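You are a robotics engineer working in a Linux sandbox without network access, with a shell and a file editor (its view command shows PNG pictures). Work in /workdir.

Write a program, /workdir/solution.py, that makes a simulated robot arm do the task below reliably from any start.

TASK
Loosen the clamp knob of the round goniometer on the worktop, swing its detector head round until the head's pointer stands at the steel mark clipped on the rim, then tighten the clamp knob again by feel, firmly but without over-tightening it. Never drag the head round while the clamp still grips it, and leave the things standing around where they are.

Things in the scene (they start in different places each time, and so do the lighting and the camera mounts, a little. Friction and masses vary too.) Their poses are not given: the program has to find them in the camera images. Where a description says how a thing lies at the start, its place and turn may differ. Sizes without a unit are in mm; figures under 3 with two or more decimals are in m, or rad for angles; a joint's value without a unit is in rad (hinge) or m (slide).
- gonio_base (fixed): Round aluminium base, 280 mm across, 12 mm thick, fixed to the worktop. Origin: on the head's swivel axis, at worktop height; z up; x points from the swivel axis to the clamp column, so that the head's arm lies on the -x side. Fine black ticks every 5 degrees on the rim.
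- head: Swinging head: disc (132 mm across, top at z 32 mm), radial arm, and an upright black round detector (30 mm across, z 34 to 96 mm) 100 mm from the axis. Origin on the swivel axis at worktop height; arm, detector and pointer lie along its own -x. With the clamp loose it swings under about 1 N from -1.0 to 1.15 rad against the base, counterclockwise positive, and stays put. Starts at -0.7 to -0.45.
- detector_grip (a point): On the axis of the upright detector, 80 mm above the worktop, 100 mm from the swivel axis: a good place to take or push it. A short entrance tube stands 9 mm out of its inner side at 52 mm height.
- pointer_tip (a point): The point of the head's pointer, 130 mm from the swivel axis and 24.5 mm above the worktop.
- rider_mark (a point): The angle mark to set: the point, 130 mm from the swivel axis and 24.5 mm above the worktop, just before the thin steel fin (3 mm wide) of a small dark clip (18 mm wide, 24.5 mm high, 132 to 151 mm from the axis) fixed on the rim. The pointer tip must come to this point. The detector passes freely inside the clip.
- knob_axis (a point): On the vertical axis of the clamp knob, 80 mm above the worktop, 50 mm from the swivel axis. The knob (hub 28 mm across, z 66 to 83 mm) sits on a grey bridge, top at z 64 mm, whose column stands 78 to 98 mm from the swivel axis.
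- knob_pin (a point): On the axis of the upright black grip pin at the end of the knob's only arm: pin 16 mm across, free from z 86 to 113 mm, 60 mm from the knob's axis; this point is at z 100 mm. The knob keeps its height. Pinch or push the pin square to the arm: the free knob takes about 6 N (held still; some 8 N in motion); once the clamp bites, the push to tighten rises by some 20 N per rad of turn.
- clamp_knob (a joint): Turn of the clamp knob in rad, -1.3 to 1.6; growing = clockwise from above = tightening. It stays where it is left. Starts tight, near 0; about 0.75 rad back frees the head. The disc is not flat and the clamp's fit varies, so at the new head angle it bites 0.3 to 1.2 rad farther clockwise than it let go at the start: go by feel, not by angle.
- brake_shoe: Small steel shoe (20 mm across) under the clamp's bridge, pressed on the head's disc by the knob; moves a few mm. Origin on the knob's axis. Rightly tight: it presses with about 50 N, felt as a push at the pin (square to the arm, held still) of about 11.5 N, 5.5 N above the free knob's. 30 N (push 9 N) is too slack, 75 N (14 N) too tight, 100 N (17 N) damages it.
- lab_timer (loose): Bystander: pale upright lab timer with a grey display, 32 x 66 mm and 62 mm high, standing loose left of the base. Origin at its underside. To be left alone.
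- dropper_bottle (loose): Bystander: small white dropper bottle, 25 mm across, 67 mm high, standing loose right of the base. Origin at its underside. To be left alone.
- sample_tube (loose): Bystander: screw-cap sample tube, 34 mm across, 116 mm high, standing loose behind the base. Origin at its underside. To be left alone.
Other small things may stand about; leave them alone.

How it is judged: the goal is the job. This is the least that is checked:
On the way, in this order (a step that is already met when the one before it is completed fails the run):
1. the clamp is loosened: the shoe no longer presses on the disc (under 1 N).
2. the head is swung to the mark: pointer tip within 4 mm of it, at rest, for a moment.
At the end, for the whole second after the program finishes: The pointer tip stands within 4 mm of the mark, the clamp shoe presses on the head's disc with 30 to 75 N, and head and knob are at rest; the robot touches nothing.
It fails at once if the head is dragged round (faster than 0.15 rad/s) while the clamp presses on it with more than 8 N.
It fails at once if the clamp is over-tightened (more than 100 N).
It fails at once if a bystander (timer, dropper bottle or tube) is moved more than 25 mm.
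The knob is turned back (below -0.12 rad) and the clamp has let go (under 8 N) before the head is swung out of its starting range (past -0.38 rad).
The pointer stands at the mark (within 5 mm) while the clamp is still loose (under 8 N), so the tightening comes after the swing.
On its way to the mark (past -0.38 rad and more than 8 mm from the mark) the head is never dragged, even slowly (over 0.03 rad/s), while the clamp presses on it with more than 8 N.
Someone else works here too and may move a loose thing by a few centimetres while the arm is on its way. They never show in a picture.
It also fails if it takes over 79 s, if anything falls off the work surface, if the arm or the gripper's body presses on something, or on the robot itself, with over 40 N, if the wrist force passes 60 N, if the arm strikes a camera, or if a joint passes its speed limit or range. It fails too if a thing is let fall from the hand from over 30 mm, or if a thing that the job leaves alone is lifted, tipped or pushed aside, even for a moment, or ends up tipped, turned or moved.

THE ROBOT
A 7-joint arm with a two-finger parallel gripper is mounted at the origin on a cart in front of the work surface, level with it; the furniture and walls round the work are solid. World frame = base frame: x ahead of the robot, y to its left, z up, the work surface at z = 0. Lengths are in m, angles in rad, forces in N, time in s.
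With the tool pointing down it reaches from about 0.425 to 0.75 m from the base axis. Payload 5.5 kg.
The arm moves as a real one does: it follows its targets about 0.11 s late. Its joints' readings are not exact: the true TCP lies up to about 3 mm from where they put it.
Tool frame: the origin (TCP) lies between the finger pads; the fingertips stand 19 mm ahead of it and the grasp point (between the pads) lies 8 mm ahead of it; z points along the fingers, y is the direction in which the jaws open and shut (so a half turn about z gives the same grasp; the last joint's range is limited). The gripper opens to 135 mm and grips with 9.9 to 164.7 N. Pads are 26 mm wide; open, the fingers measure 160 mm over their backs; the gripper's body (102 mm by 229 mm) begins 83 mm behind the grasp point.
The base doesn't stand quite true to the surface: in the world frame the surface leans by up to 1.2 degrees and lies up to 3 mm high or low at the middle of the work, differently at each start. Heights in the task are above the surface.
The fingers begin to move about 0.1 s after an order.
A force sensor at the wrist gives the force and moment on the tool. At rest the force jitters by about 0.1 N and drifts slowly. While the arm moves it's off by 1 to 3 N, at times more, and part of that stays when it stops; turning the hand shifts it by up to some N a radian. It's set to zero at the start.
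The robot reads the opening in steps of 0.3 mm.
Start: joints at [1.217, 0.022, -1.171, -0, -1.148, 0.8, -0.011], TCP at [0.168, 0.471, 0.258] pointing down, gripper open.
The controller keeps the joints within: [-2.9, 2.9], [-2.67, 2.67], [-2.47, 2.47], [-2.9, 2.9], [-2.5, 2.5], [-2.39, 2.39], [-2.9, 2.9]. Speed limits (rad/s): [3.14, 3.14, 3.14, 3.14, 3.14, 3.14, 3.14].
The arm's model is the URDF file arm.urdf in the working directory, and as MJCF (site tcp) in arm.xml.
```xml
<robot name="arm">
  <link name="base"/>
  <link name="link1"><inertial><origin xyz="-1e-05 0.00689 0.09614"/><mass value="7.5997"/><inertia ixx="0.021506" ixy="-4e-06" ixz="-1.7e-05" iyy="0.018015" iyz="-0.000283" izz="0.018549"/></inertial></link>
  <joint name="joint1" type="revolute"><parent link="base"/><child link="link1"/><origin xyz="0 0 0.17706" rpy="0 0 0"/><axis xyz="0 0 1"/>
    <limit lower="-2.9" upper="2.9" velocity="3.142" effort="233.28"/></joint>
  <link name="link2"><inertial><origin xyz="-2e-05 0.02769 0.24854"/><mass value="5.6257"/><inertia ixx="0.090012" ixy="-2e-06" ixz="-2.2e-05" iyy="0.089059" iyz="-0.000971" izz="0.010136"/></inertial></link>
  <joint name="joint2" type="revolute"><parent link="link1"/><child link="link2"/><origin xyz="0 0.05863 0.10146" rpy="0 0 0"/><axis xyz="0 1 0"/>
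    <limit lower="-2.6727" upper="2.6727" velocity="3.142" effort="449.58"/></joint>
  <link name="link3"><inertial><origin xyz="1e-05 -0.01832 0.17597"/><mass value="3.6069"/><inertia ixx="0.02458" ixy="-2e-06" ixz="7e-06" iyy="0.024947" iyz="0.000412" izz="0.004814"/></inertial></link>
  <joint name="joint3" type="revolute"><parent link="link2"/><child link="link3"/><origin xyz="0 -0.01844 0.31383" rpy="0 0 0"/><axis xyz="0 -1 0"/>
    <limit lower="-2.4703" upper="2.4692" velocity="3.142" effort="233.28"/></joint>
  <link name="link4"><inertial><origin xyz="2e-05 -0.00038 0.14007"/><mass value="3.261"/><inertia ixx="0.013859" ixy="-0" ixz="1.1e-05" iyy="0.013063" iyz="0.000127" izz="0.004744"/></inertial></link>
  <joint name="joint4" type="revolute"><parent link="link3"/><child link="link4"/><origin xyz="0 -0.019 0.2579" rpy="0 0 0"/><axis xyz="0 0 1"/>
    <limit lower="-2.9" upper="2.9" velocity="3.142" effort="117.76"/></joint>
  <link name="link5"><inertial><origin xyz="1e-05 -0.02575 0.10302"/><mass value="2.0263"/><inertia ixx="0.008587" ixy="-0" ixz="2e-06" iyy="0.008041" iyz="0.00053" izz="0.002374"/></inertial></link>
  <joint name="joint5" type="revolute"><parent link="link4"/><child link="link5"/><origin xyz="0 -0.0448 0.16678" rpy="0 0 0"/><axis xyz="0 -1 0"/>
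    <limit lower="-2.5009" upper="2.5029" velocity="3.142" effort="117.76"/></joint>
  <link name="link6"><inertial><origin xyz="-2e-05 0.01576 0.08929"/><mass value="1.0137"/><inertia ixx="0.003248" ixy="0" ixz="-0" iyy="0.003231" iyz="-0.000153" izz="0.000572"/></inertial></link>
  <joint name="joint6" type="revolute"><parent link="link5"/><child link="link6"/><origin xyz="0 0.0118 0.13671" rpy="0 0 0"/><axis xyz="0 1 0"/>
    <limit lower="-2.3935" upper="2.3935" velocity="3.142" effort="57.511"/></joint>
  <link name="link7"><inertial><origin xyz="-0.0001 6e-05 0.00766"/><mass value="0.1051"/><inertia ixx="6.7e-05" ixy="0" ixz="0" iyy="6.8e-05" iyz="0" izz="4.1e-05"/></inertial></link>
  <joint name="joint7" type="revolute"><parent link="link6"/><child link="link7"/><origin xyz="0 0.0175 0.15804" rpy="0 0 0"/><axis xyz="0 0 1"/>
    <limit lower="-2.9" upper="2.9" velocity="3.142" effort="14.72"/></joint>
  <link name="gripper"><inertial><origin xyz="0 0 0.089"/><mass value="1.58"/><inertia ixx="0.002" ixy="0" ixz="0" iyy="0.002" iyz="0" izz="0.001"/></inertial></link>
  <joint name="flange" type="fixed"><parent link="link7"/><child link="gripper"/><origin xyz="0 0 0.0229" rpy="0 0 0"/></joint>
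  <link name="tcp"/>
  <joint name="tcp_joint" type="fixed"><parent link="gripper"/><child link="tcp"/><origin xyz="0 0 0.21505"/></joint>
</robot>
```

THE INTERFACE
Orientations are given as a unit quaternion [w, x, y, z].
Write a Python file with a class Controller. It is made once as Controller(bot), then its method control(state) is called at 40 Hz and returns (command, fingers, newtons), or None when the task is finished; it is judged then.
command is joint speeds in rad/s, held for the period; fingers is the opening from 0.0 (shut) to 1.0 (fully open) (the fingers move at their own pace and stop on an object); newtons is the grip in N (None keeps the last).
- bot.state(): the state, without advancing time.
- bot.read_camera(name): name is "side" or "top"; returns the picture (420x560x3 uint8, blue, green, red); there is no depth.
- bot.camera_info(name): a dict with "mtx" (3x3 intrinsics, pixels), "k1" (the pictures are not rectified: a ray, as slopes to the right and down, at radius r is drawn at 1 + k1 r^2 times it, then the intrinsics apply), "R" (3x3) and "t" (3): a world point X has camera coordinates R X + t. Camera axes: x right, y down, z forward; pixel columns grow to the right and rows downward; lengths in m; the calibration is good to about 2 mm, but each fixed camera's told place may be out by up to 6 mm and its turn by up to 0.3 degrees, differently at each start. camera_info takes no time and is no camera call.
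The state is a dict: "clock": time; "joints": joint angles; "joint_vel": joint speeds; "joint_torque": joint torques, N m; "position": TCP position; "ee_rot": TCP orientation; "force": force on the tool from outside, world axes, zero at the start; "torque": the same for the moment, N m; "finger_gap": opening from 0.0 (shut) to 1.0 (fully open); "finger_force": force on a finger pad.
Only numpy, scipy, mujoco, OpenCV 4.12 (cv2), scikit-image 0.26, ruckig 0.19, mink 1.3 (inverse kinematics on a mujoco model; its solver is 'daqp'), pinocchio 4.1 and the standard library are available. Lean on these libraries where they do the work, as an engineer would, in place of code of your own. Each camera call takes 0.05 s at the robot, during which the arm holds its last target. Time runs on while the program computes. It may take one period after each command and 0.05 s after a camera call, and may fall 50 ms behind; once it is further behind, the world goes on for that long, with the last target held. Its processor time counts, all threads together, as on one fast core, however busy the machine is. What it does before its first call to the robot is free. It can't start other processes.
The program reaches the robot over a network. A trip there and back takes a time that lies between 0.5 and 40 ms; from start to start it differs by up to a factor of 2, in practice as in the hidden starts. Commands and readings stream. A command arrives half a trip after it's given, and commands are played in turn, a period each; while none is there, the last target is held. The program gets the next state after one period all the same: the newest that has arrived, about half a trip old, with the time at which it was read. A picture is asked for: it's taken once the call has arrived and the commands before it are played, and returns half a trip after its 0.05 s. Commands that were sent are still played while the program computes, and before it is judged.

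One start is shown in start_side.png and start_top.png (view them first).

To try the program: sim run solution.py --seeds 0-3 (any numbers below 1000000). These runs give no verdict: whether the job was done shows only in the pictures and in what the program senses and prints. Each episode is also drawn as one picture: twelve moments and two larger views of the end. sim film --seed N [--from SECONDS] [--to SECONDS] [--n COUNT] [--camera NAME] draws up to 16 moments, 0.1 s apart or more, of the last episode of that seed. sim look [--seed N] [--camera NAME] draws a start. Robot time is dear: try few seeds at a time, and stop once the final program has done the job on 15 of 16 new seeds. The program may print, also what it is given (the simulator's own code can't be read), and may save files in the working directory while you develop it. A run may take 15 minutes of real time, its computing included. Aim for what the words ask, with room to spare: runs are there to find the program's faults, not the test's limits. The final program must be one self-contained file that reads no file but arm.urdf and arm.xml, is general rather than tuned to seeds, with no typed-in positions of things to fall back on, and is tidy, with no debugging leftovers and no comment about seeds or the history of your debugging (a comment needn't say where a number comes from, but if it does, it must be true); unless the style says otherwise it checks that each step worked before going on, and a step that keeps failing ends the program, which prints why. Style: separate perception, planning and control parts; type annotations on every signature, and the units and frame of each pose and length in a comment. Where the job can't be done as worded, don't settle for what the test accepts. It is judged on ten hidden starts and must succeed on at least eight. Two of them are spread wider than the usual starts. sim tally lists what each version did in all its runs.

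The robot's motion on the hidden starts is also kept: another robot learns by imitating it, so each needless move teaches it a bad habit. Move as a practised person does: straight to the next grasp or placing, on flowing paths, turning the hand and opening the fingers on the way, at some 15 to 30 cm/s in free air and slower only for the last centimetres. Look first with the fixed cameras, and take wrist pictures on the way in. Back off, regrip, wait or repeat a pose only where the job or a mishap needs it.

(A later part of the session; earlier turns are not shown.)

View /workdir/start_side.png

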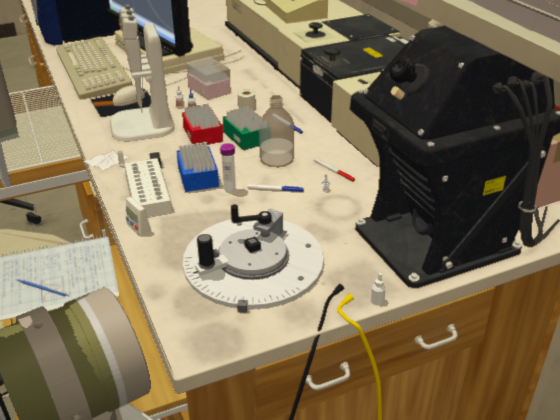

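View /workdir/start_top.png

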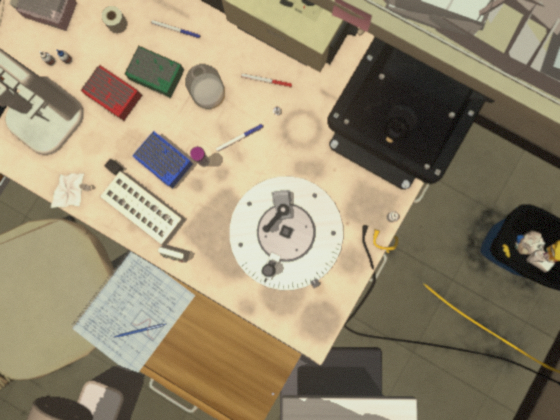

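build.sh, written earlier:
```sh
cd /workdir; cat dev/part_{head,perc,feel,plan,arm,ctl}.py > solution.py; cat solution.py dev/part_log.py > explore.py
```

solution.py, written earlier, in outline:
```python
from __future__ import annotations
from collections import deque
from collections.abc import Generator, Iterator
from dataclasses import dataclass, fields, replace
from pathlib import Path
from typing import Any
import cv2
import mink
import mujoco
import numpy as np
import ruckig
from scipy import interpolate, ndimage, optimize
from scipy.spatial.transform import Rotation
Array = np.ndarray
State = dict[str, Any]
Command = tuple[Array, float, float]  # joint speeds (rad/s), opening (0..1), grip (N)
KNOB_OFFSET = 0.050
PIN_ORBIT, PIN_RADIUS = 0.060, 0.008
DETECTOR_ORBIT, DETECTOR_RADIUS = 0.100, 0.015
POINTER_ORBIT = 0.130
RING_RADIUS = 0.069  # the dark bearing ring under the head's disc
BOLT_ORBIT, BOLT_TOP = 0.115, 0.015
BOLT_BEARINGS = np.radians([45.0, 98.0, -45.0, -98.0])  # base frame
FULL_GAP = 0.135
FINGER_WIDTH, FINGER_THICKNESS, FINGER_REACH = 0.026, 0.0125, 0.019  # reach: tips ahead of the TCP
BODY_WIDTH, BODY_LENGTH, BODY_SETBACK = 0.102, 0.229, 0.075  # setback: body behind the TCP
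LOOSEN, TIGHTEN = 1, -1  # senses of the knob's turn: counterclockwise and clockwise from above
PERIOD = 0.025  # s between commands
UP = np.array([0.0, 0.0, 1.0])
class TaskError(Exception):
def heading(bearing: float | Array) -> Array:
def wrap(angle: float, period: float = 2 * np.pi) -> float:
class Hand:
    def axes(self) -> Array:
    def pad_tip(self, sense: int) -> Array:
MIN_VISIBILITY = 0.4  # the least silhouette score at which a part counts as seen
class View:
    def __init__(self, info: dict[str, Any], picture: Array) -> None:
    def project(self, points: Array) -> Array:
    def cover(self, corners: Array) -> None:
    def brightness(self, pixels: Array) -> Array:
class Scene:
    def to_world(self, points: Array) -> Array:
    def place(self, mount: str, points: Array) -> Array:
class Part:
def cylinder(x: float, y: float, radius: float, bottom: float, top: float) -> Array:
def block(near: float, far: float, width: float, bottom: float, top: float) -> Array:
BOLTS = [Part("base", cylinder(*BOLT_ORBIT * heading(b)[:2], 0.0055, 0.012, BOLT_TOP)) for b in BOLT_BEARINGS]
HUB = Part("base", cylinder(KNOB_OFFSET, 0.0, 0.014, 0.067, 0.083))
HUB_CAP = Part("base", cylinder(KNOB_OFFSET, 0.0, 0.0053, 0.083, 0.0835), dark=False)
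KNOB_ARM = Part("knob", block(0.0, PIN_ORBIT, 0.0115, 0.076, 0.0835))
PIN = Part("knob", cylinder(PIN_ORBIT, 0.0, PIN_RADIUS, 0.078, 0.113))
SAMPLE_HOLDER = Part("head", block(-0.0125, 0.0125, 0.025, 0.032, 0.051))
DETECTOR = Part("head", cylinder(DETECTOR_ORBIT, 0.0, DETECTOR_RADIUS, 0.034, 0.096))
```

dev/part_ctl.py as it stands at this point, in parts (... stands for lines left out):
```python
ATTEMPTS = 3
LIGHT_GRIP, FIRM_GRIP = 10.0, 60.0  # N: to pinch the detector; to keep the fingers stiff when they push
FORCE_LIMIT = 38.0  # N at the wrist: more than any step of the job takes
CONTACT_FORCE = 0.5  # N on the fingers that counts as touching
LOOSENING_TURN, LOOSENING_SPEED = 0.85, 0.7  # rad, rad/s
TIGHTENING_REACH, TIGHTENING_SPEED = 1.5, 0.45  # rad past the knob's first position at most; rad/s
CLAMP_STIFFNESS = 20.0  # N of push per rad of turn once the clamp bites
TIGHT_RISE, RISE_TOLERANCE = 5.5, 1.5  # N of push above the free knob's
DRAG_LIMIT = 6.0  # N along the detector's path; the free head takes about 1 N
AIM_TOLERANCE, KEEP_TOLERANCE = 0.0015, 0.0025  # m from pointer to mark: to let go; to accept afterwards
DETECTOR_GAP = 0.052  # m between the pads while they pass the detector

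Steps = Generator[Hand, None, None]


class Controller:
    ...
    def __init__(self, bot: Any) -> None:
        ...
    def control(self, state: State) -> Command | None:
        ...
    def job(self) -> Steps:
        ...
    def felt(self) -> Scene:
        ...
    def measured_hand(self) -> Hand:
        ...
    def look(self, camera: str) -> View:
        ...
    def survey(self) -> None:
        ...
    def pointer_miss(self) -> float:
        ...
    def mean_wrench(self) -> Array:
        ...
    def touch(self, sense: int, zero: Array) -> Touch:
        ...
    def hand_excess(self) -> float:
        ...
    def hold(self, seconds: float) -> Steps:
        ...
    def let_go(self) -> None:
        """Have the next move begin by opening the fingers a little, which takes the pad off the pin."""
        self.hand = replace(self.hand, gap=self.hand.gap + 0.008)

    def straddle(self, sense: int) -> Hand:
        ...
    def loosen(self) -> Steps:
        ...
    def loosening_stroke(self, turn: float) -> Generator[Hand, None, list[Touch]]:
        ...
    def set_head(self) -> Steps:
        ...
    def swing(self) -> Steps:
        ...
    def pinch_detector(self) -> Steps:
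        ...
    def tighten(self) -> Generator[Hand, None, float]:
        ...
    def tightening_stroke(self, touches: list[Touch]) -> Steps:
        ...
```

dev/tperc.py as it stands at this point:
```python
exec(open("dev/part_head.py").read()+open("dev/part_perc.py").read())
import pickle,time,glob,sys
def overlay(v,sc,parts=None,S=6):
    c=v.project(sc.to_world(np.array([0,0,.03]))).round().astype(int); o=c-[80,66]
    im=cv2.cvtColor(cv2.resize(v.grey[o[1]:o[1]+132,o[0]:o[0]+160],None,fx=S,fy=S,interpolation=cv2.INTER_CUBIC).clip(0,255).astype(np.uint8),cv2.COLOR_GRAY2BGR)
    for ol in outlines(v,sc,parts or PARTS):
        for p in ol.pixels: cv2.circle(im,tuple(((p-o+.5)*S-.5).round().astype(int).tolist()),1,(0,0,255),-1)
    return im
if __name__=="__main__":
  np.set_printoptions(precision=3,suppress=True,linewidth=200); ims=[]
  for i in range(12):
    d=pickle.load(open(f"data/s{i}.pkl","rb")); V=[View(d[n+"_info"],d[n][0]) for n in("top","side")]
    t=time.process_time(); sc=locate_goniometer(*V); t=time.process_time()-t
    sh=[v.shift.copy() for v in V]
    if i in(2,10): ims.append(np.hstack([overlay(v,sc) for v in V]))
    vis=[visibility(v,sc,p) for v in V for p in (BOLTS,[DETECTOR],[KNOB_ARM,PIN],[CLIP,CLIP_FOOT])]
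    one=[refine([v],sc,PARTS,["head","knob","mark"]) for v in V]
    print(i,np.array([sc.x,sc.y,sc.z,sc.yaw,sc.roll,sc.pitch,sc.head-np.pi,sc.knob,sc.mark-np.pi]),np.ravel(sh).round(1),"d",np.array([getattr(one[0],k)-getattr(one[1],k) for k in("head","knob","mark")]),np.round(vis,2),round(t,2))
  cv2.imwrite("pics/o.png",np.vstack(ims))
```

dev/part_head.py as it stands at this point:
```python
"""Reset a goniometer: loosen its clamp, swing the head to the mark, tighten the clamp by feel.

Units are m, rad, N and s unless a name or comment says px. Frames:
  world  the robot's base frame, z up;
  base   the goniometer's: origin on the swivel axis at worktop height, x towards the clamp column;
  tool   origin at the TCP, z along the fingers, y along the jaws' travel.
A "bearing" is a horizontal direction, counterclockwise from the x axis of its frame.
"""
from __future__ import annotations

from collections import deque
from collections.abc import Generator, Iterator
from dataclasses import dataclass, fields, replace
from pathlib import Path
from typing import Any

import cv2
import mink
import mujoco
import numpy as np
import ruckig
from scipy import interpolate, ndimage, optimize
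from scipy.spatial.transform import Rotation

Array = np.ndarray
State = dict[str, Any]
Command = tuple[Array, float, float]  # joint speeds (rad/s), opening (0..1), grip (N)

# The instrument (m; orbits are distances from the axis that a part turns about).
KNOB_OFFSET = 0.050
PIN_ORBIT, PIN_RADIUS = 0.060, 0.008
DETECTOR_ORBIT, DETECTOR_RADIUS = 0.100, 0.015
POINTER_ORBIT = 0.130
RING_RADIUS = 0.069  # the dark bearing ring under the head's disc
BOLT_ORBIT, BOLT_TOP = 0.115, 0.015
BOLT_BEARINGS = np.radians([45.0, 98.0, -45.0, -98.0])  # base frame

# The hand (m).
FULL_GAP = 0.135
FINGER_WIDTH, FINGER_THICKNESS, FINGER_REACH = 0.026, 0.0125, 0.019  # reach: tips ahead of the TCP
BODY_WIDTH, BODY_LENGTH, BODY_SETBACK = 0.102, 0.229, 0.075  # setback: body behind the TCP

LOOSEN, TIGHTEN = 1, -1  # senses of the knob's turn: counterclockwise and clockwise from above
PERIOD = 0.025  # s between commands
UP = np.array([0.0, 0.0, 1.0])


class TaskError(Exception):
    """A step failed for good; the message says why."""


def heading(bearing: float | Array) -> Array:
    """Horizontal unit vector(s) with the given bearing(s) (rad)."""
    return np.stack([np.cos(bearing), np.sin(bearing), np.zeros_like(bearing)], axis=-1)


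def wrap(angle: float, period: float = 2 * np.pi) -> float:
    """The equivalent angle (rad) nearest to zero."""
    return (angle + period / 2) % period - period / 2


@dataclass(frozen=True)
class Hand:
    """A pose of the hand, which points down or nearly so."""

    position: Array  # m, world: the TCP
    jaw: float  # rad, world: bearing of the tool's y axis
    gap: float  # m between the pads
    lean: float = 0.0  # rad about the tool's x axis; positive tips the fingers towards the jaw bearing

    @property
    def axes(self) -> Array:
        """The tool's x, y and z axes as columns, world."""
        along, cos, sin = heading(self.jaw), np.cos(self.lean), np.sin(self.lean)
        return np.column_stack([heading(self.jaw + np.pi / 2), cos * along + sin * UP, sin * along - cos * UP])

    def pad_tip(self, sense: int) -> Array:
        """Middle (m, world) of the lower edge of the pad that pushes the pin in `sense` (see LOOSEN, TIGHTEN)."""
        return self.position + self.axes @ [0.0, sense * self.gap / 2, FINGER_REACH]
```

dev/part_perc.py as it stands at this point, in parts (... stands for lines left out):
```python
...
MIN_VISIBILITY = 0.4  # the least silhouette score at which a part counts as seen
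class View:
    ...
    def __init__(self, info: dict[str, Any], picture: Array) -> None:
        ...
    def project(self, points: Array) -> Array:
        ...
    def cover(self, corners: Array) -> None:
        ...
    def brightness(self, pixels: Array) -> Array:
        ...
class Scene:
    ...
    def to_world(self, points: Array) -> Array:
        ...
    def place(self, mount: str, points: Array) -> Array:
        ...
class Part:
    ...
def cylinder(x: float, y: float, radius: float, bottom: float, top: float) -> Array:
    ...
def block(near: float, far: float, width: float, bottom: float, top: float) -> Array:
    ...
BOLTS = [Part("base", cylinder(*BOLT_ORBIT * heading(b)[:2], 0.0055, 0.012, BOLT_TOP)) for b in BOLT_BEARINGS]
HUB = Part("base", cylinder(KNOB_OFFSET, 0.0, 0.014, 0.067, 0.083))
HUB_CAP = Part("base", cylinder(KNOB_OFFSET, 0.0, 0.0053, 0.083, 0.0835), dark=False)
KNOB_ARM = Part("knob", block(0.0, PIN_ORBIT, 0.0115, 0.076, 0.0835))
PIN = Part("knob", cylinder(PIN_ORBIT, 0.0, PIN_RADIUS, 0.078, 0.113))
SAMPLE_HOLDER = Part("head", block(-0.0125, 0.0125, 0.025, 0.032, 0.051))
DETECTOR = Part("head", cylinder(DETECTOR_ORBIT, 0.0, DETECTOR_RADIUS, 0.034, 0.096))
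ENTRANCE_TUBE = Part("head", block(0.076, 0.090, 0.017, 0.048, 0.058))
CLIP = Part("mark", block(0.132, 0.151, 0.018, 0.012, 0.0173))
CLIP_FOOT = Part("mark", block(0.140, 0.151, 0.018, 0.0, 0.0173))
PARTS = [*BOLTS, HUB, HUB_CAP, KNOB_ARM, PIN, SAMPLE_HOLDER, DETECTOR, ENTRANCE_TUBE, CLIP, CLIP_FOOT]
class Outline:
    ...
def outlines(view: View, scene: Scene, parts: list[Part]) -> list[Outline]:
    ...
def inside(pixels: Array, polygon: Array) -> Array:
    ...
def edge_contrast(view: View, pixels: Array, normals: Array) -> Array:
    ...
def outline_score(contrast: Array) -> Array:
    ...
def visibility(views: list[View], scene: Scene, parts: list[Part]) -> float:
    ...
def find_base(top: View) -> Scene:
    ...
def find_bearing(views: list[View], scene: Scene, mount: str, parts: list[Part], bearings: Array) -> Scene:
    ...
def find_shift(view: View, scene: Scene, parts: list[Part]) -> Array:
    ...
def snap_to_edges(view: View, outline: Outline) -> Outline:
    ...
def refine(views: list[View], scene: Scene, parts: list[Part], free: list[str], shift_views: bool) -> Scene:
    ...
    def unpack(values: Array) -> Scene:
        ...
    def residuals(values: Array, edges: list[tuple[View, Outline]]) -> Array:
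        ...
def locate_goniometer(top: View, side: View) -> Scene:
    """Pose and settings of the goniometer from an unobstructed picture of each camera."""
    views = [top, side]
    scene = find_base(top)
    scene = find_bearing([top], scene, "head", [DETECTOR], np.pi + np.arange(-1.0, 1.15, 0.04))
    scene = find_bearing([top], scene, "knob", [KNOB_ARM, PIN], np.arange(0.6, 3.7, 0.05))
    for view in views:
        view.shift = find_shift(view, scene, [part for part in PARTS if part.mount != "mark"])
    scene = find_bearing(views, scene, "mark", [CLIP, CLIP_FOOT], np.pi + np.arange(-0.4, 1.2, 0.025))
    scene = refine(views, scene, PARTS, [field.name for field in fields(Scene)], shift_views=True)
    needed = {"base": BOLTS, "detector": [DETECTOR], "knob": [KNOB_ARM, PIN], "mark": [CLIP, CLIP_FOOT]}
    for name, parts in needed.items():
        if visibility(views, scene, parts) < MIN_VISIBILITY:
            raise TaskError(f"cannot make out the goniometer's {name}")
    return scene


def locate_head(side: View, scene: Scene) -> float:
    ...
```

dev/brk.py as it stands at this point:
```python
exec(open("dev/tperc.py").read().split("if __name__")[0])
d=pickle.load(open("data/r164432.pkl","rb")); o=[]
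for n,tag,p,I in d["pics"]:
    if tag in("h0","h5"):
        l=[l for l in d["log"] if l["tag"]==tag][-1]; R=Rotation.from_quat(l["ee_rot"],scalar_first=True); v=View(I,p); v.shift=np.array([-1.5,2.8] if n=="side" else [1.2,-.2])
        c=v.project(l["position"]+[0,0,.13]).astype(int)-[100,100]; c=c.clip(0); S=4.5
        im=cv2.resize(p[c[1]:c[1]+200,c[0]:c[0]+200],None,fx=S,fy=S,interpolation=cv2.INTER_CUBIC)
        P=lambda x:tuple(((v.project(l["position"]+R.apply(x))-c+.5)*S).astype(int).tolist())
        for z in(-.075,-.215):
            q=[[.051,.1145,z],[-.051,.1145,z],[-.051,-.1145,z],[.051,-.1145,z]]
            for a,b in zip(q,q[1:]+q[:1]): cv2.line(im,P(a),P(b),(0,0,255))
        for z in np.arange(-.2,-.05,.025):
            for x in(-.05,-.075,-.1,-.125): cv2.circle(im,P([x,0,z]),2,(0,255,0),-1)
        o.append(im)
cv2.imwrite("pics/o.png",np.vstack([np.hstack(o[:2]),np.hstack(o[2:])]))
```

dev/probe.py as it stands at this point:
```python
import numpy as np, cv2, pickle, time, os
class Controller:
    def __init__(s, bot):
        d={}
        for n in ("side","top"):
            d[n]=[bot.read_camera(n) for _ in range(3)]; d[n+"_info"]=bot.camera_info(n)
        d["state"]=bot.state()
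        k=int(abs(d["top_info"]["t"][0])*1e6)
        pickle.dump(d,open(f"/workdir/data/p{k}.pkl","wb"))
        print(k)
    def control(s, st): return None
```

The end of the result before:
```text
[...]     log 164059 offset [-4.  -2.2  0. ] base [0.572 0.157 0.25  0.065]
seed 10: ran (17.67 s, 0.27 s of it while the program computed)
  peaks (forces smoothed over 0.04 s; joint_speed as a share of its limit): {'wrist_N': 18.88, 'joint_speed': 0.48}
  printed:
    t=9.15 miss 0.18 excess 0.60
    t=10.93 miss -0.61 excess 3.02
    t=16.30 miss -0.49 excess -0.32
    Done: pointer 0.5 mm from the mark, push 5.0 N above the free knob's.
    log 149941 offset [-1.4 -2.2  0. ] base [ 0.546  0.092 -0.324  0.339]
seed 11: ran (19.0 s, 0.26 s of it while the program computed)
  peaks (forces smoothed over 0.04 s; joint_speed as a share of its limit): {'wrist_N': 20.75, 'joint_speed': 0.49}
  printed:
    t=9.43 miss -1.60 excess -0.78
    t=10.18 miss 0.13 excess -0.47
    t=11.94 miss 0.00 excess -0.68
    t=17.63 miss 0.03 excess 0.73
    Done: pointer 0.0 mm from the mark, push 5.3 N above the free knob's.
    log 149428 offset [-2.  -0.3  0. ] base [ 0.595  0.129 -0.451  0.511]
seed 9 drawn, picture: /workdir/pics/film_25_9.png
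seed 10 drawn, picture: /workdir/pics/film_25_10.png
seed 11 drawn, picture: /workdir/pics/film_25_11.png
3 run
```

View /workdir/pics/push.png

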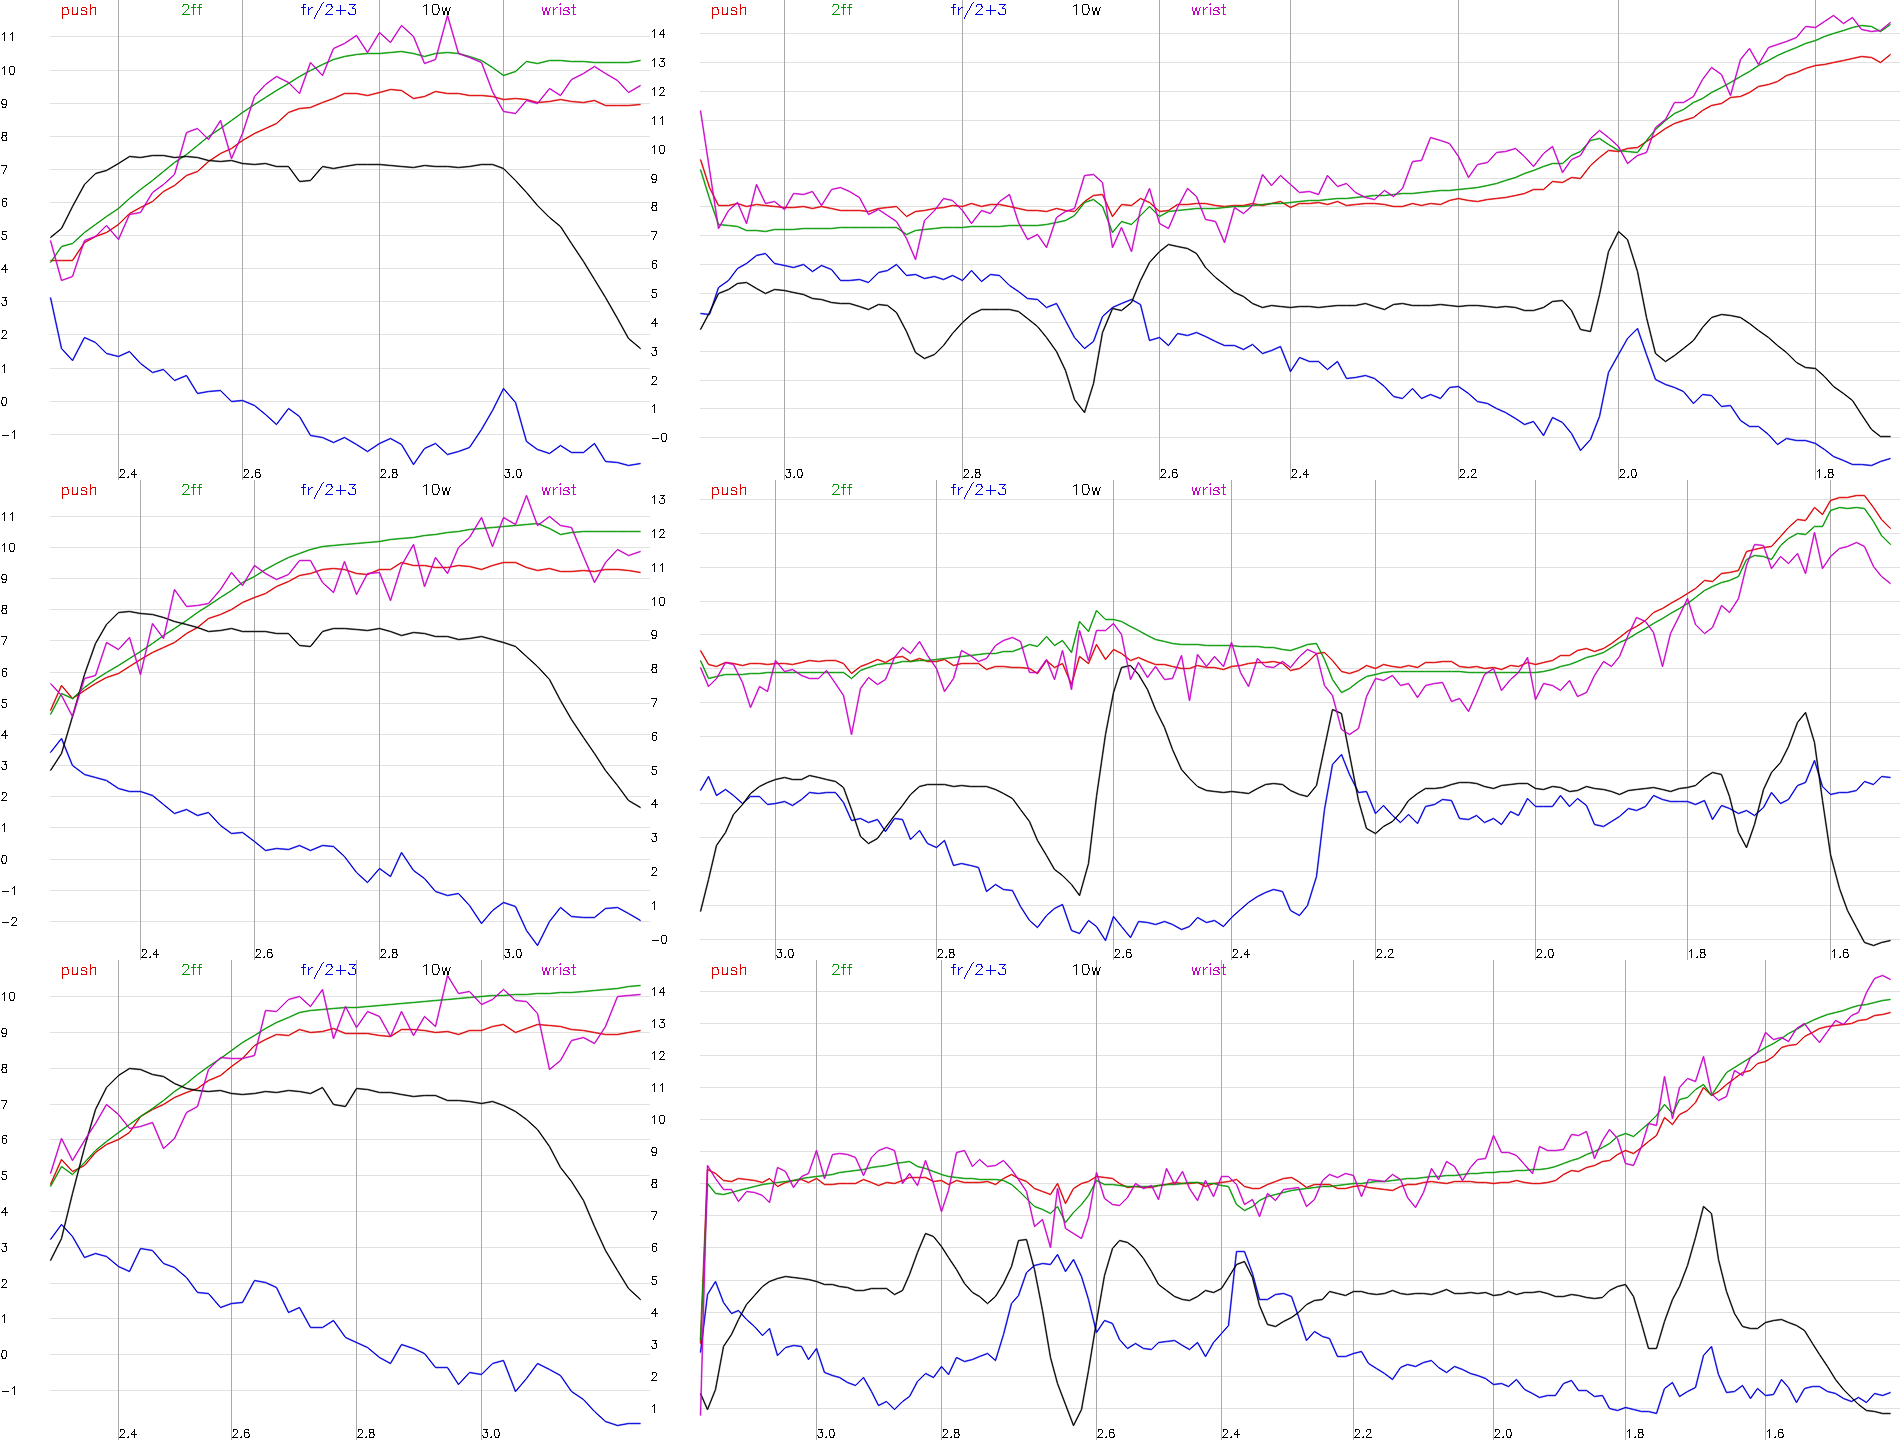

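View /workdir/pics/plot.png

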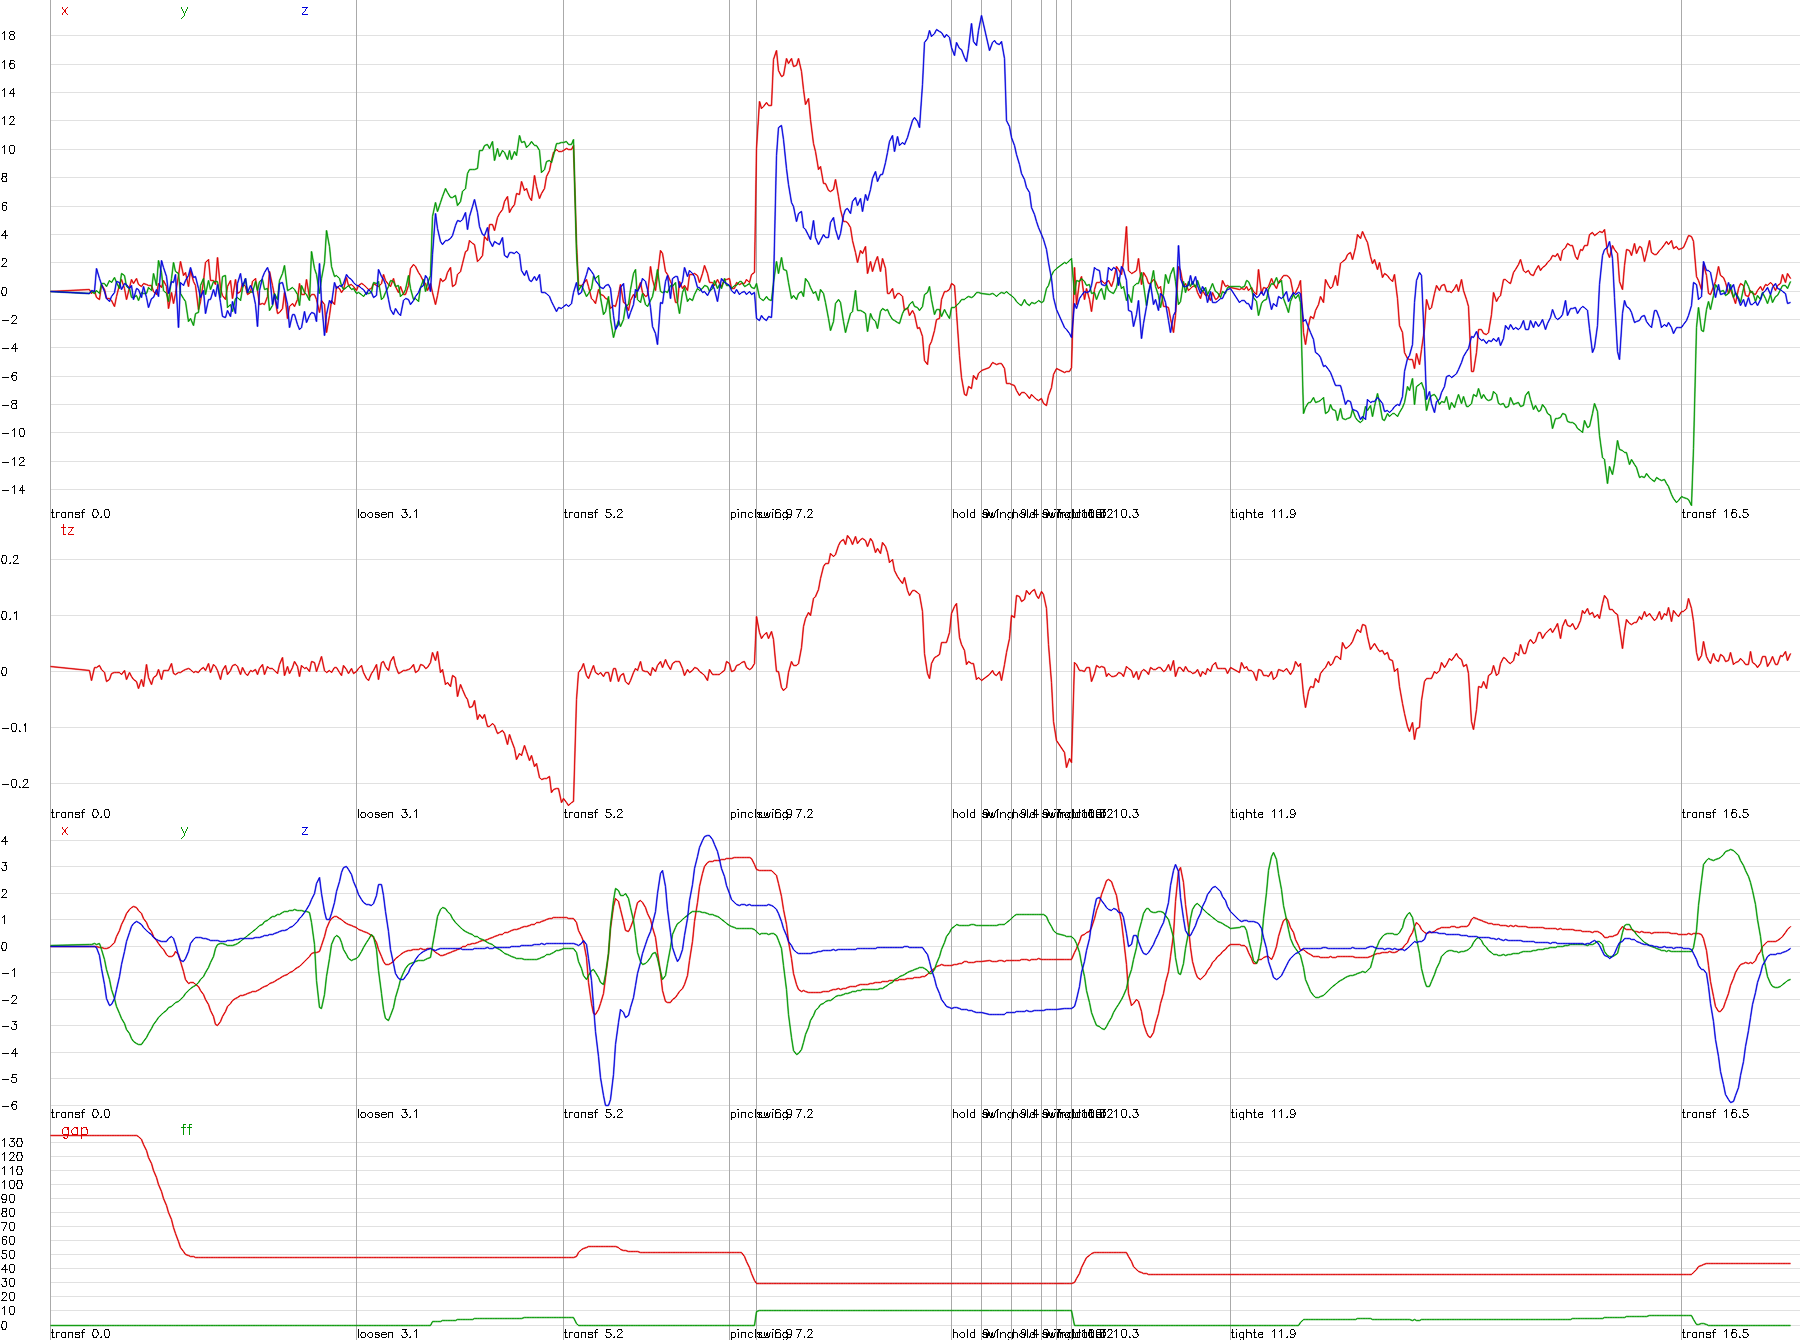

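```bash
cd /workdir; python3 - <<'E'
def sub(f,*prs):
    p=open(f).read()
    for a,b in prs:
        assert a in p,(f,a); p=p.replace(a,b)
    open(f,"w").write(p)
sub("dev/part_ctl.py",("gap + 0.008","gap + 0.016"),("FORCE_LIMIT = 38.0","FORCE_LIMIT = 42.0"),("DRAG_LIMIT = 6.0","DRAG_LIMIT = 8.0"),("opening the fingers a little, which","opening the fingers, which"))
sub("dev/part_head.py",("angle: float, period: float = 2 * np.pi","angle: float"),("(angle + period / 2) % period - period / 2","(angle + np.pi) % (2 * np.pi) - np.pi"))
sub("dev/part_perc.py",("np.arange(-1.0, 1.15, 0.04)","np.arange(-1.0, 0.0, 0.04)"),("np.arange(0.6, 3.7, 0.05)","np.arange(1.3, 3.3, 0.05)"))
E
bash dev/build.sh; mkdir -p data/p; sed -i 's|/workdir/data/p{k}|/workdir/data/p/{k}|; s/range(3)/range(1)/' dev/probe.py; sim run dev/probe.py --seeds 100-127 | tail -1
cat > dev/tp2.py <<'E'
import sys,glob,pickle,time; sys.path.insert(0,"."); from solution import *
np.set_printoptions(precision=3,suppress=True,linewidth=200); ims=[]
for f in sorted(glob.glob("data/p/*.pkl")):
    d=pickle.load(open(f,"rb")); V=[View(d[n+"_info"],d[n][0]) for n in("top","side")]
    sc=locate_goniometer(*V); sh=np.ravel([v.shift for v in V])
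    one=[refine([v],sc,PARTS,["head","knob","mark"],False) for v in V]
    bs=np.pi+np.arange(-.4,1.2,.025); s=np.array([visibility(V,replace(sc,mark=b),[CLIP,CLIP_FOOT]) for b in bs])
    vis=[visibility(V,sc,p) for p in (BOLTS,[DETECTOR],[KNOB_ARM,PIN],[CLIP,CLIP_FOOT])]
    print(f[7:13],np.array([sc.x,sc.y,sc.yaw,sc.head-np.pi,sc.knob,sc.mark-np.pi]),sh.round(1),"d",np.array([getattr(one[0],k)-getattr(one[1],k) for k in("head","knob","mark")]),np.round(vis,2),"rival",s[abs(bs-sc.mark)>.17].max().round(2),"lh",round(locate_head(V[1],sc)-sc.head,3))
    v=V[1]; o=v.project(sc.to_world(np.array([0,0,.03]))).round().astype(int)-[80,62]; im=cv2.resize(d["side"][0][o[1]:o[1]+130,o[0]:o[0]+160],None,fx=2,fy=2)
    for ol in outlines(v,sc,[CLIP,CLIP_FOOT,DETECTOR,PIN]):
        for p in ol.pixels: x,y=((p-o+.5)*2).astype(int); im[min(y,259),x]=(0,0,255)
    ims.append(im)
ims+=[ims[0]*0]*(-len(ims)%6); cv2.imwrite("pics/o.png",np.vstack([np.hstack(ims[i:i+6]) for i in range(0,len(ims),6)]))
E
python3 dev/tp2.py
```

View /workdir/pics/o.png

```text
28 run
116353 [ 0.615  0.145 -0.051 -0.441  2.317  0.074] [ 1.2  2.2 -1.6  1.1] d [ 0.001 -0.006 -0.003] [0.83 0.9  0.75 0.95] rival 0.17 lh -0.0
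118523 [ 0.54   0.184 -0.309 -0.528  2.259  0.289] [ 3.4  2.3 -2.3  3.3] d [-0.002 -0.    -0.001] [0.84 0.93 0.75 0.86] rival 0.12 lh 0.001
119578 [ 0.584  0.199  0.336 -0.45   2.23   0.177] [-1.6  2.1 -0.3 -1.3] d [-0.004  0.009 -0.007] [0.97 0.95 0.78 0.9 ] rival 0.13 lh 0.001
128408 [ 0.547  0.137  0.155 -0.599  2.301  0.472] [ 3.5  1.2 -3.3  3.2] d [-0.004 -0.001  0.   ] [0.83 0.96 0.8  0.94] rival 0.14 lh 0.002
128517 [ 0.583  0.18  -0.195 -0.585  2.277  0.713] [-0.7  0.2 -0.8  0.3] d [-0.     0.009 -0.002] [0.92 0.94 0.78 0.93] rival 0.13 lh 0.0
129176 [ 0.562  0.209  0.117 -0.682  2.26   0.265] [0.2 4.  2.1 0.1] d [ 0.004 -0.001 -0.004] [0.86 0.97 0.79 0.78] rival 0.33 lh -0.002
129873 [ 0.544  0.127  0.003 -0.553  2.243  0.266] [ 3.6  3.4 -1.7  0.7] d [ 0.002 -0.005 -0.001] [0.81 0.93 0.78 0.91] rival 0.13 lh -0.001
134660 [ 0.574  0.142 -0.306 -0.515  2.282  0.807] [-1.7  2.6  1.7 -0.8] d [-0.     0.009 -0.001] [0.89 0.93 0.77 0.93] rival 0.15 lh 0.0
134725 [ 0.541  0.137  0.102 -0.614  2.308  0.616] [-0.9 -0.1 -3.2  0.5] d [-0.001  0.008 -0.004] [0.77 0.96 0.78 0.91] rival 0.15 lh 0.001
135075 [ 0.563  0.226  0.043 -0.685  2.252  0.305] [ 4.4  1.8 -0.5 -0.9] d [-0.001  0.016 -0.   ] [0.89 0.96 0.72 0.94] rival 0.14 lh 0.001
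139906 [ 0.567  0.157 -0.094 -0.484  2.294  0.243] [-1.8 -0.9  3.3 -1.1] d [0.005 0.004 0.001] [0.89 0.94 0.78 0.75] rival 0.35 lh -0.003
141130 [ 0.577  0.17   0.275 -0.66   2.264  0.107] [ 0.5 -0.1 -1.5 -0.4] d [-0.    -0.002 -0.003] [0.9  0.95 0.79 0.92] rival 0.16 lh 0.0
144511 [ 0.612  0.186  0.124 -0.545  2.312  0.012] [ 3.   3.6  0.3 -0.1] d [-0.001 -0.009  0.007] [0.85 0.95 0.78 0.92] rival 0.14 lh 0.001
146212 [ 0.568  0.156 -0.177 -0.585  2.303  0.556] [ 1.7  1.4  0.5 -2.6] d [ 0.003  0.003 -0.002] [0.84 0.95 0.76 0.93] rival 0.11 lh -0.002
148979 [ 0.528  0.157 -0.021 -0.533  2.302  0.637] [-1.   3.9  1.8  0.3] d [-0.     0.007 -0.003] [0.84 0.94 0.76 0.91] rival 0.17 lh 0.001
149324 [ 0.526  0.184  0.302 -0.58   2.224  0.744] [-0.6 -1.8 -1.  -0.2] d [ 0.003  0.008 -0.001] [0.88 0.96 0.77 0.95] rival 0.16 lh -0.002
154257 [ 0.592  0.21  -0.062 -0.628  2.241  0.733] [1.4 1.8 1.6 1.2] d [0.002 0.002 0.002] [0.91 0.95 0.76 0.92] rival 0.17 lh 0.0
154626 [ 0.562  0.109 -0.129 -0.5    2.32   0.29 ] [-0.6  2.7  1.1  0.9] d [-0.003 -0.    -0.   ] [0.84 0.94 0.79 0.87] rival 0.11 lh 0.002
157545 [ 0.544  0.156 -0.223 -0.64   2.251  0.88 ] [ 0.  -0.3  0.3 -0.4] d [-0.002  0.006  0.   ] [0.9  0.95 0.74 0.93] rival 0.17 lh 0.0
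158679 [ 0.566  0.191  0.167 -0.57   2.308  0.182] [-0.1  2.6  1.3  0.4] d [-0.004 -0.002  0.001] [0.82 0.92 0.78 0.89] rival 0.14 lh 0.002
165340 [ 0.552  0.164  0.362 -0.451  2.279  0.183] [-1.4  0.2  0.7  1.4] d [ 0.001  0.004 -0.002] [0.93 0.95 0.78 0.89] rival 0.11 lh -0.0
166780 [ 0.534  0.135 -0.154 -0.662  2.256  0.185] [ 3.3  0.8 -2.5  1.6] d [-0.006 -0.004  0.004] [0.84 0.96 0.79 0.92] rival 0.15 lh 0.003
169190 [ 0.563  0.158 -0.217 -0.494  2.248  0.54 ] [0.7 1.1 0.6 1. ] d [-0.001  0.018  0.002] [0.88 0.95 0.77 0.91] rival 0.12 lh 0.0
176826 [ 0.614  0.186  0.193 -0.443  2.3    0.156] [ 1.6 -3.2 -1.6  3.7] d [ 0.006 -0.006 -0.001] [0.9  0.95 0.77 0.95] rival 0.16 lh -0.002
179334 [ 0.547  0.168  0.109 -0.664  2.286  0.719] [ 0.1  1.9 -0.6 -3.5] d [ 0.     0.011 -0.002] [0.8  0.96 0.78 0.92] rival 0.13 lh 0.0
184206 [ 0.553  0.214 -0.246 -0.448  2.234  0.823] [-2.8  0.   2.2  1.9] d [-0.     0.004 -0.003] [0.89 0.95 0.74 0.9 ] rival 0.13 lh -0.001
191400 [ 0.533  0.193  0.004 -0.535  2.239  0.142] [-2.5 -1.5  0.7  4.6] d [ 0.001  0.009 -0.   ] [0.85 0.88 0.76 0.83] rival 0.12 lh -0.0
195119 [ 0.558  0.23   0.068 -0.639  2.287  0.734] [-4.3 -0.4  1.1  1.9] d [-0.001  0.015 -0.002] [0.87 0.94 0.73 0.92] rival 0.15 lh 0.001
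```

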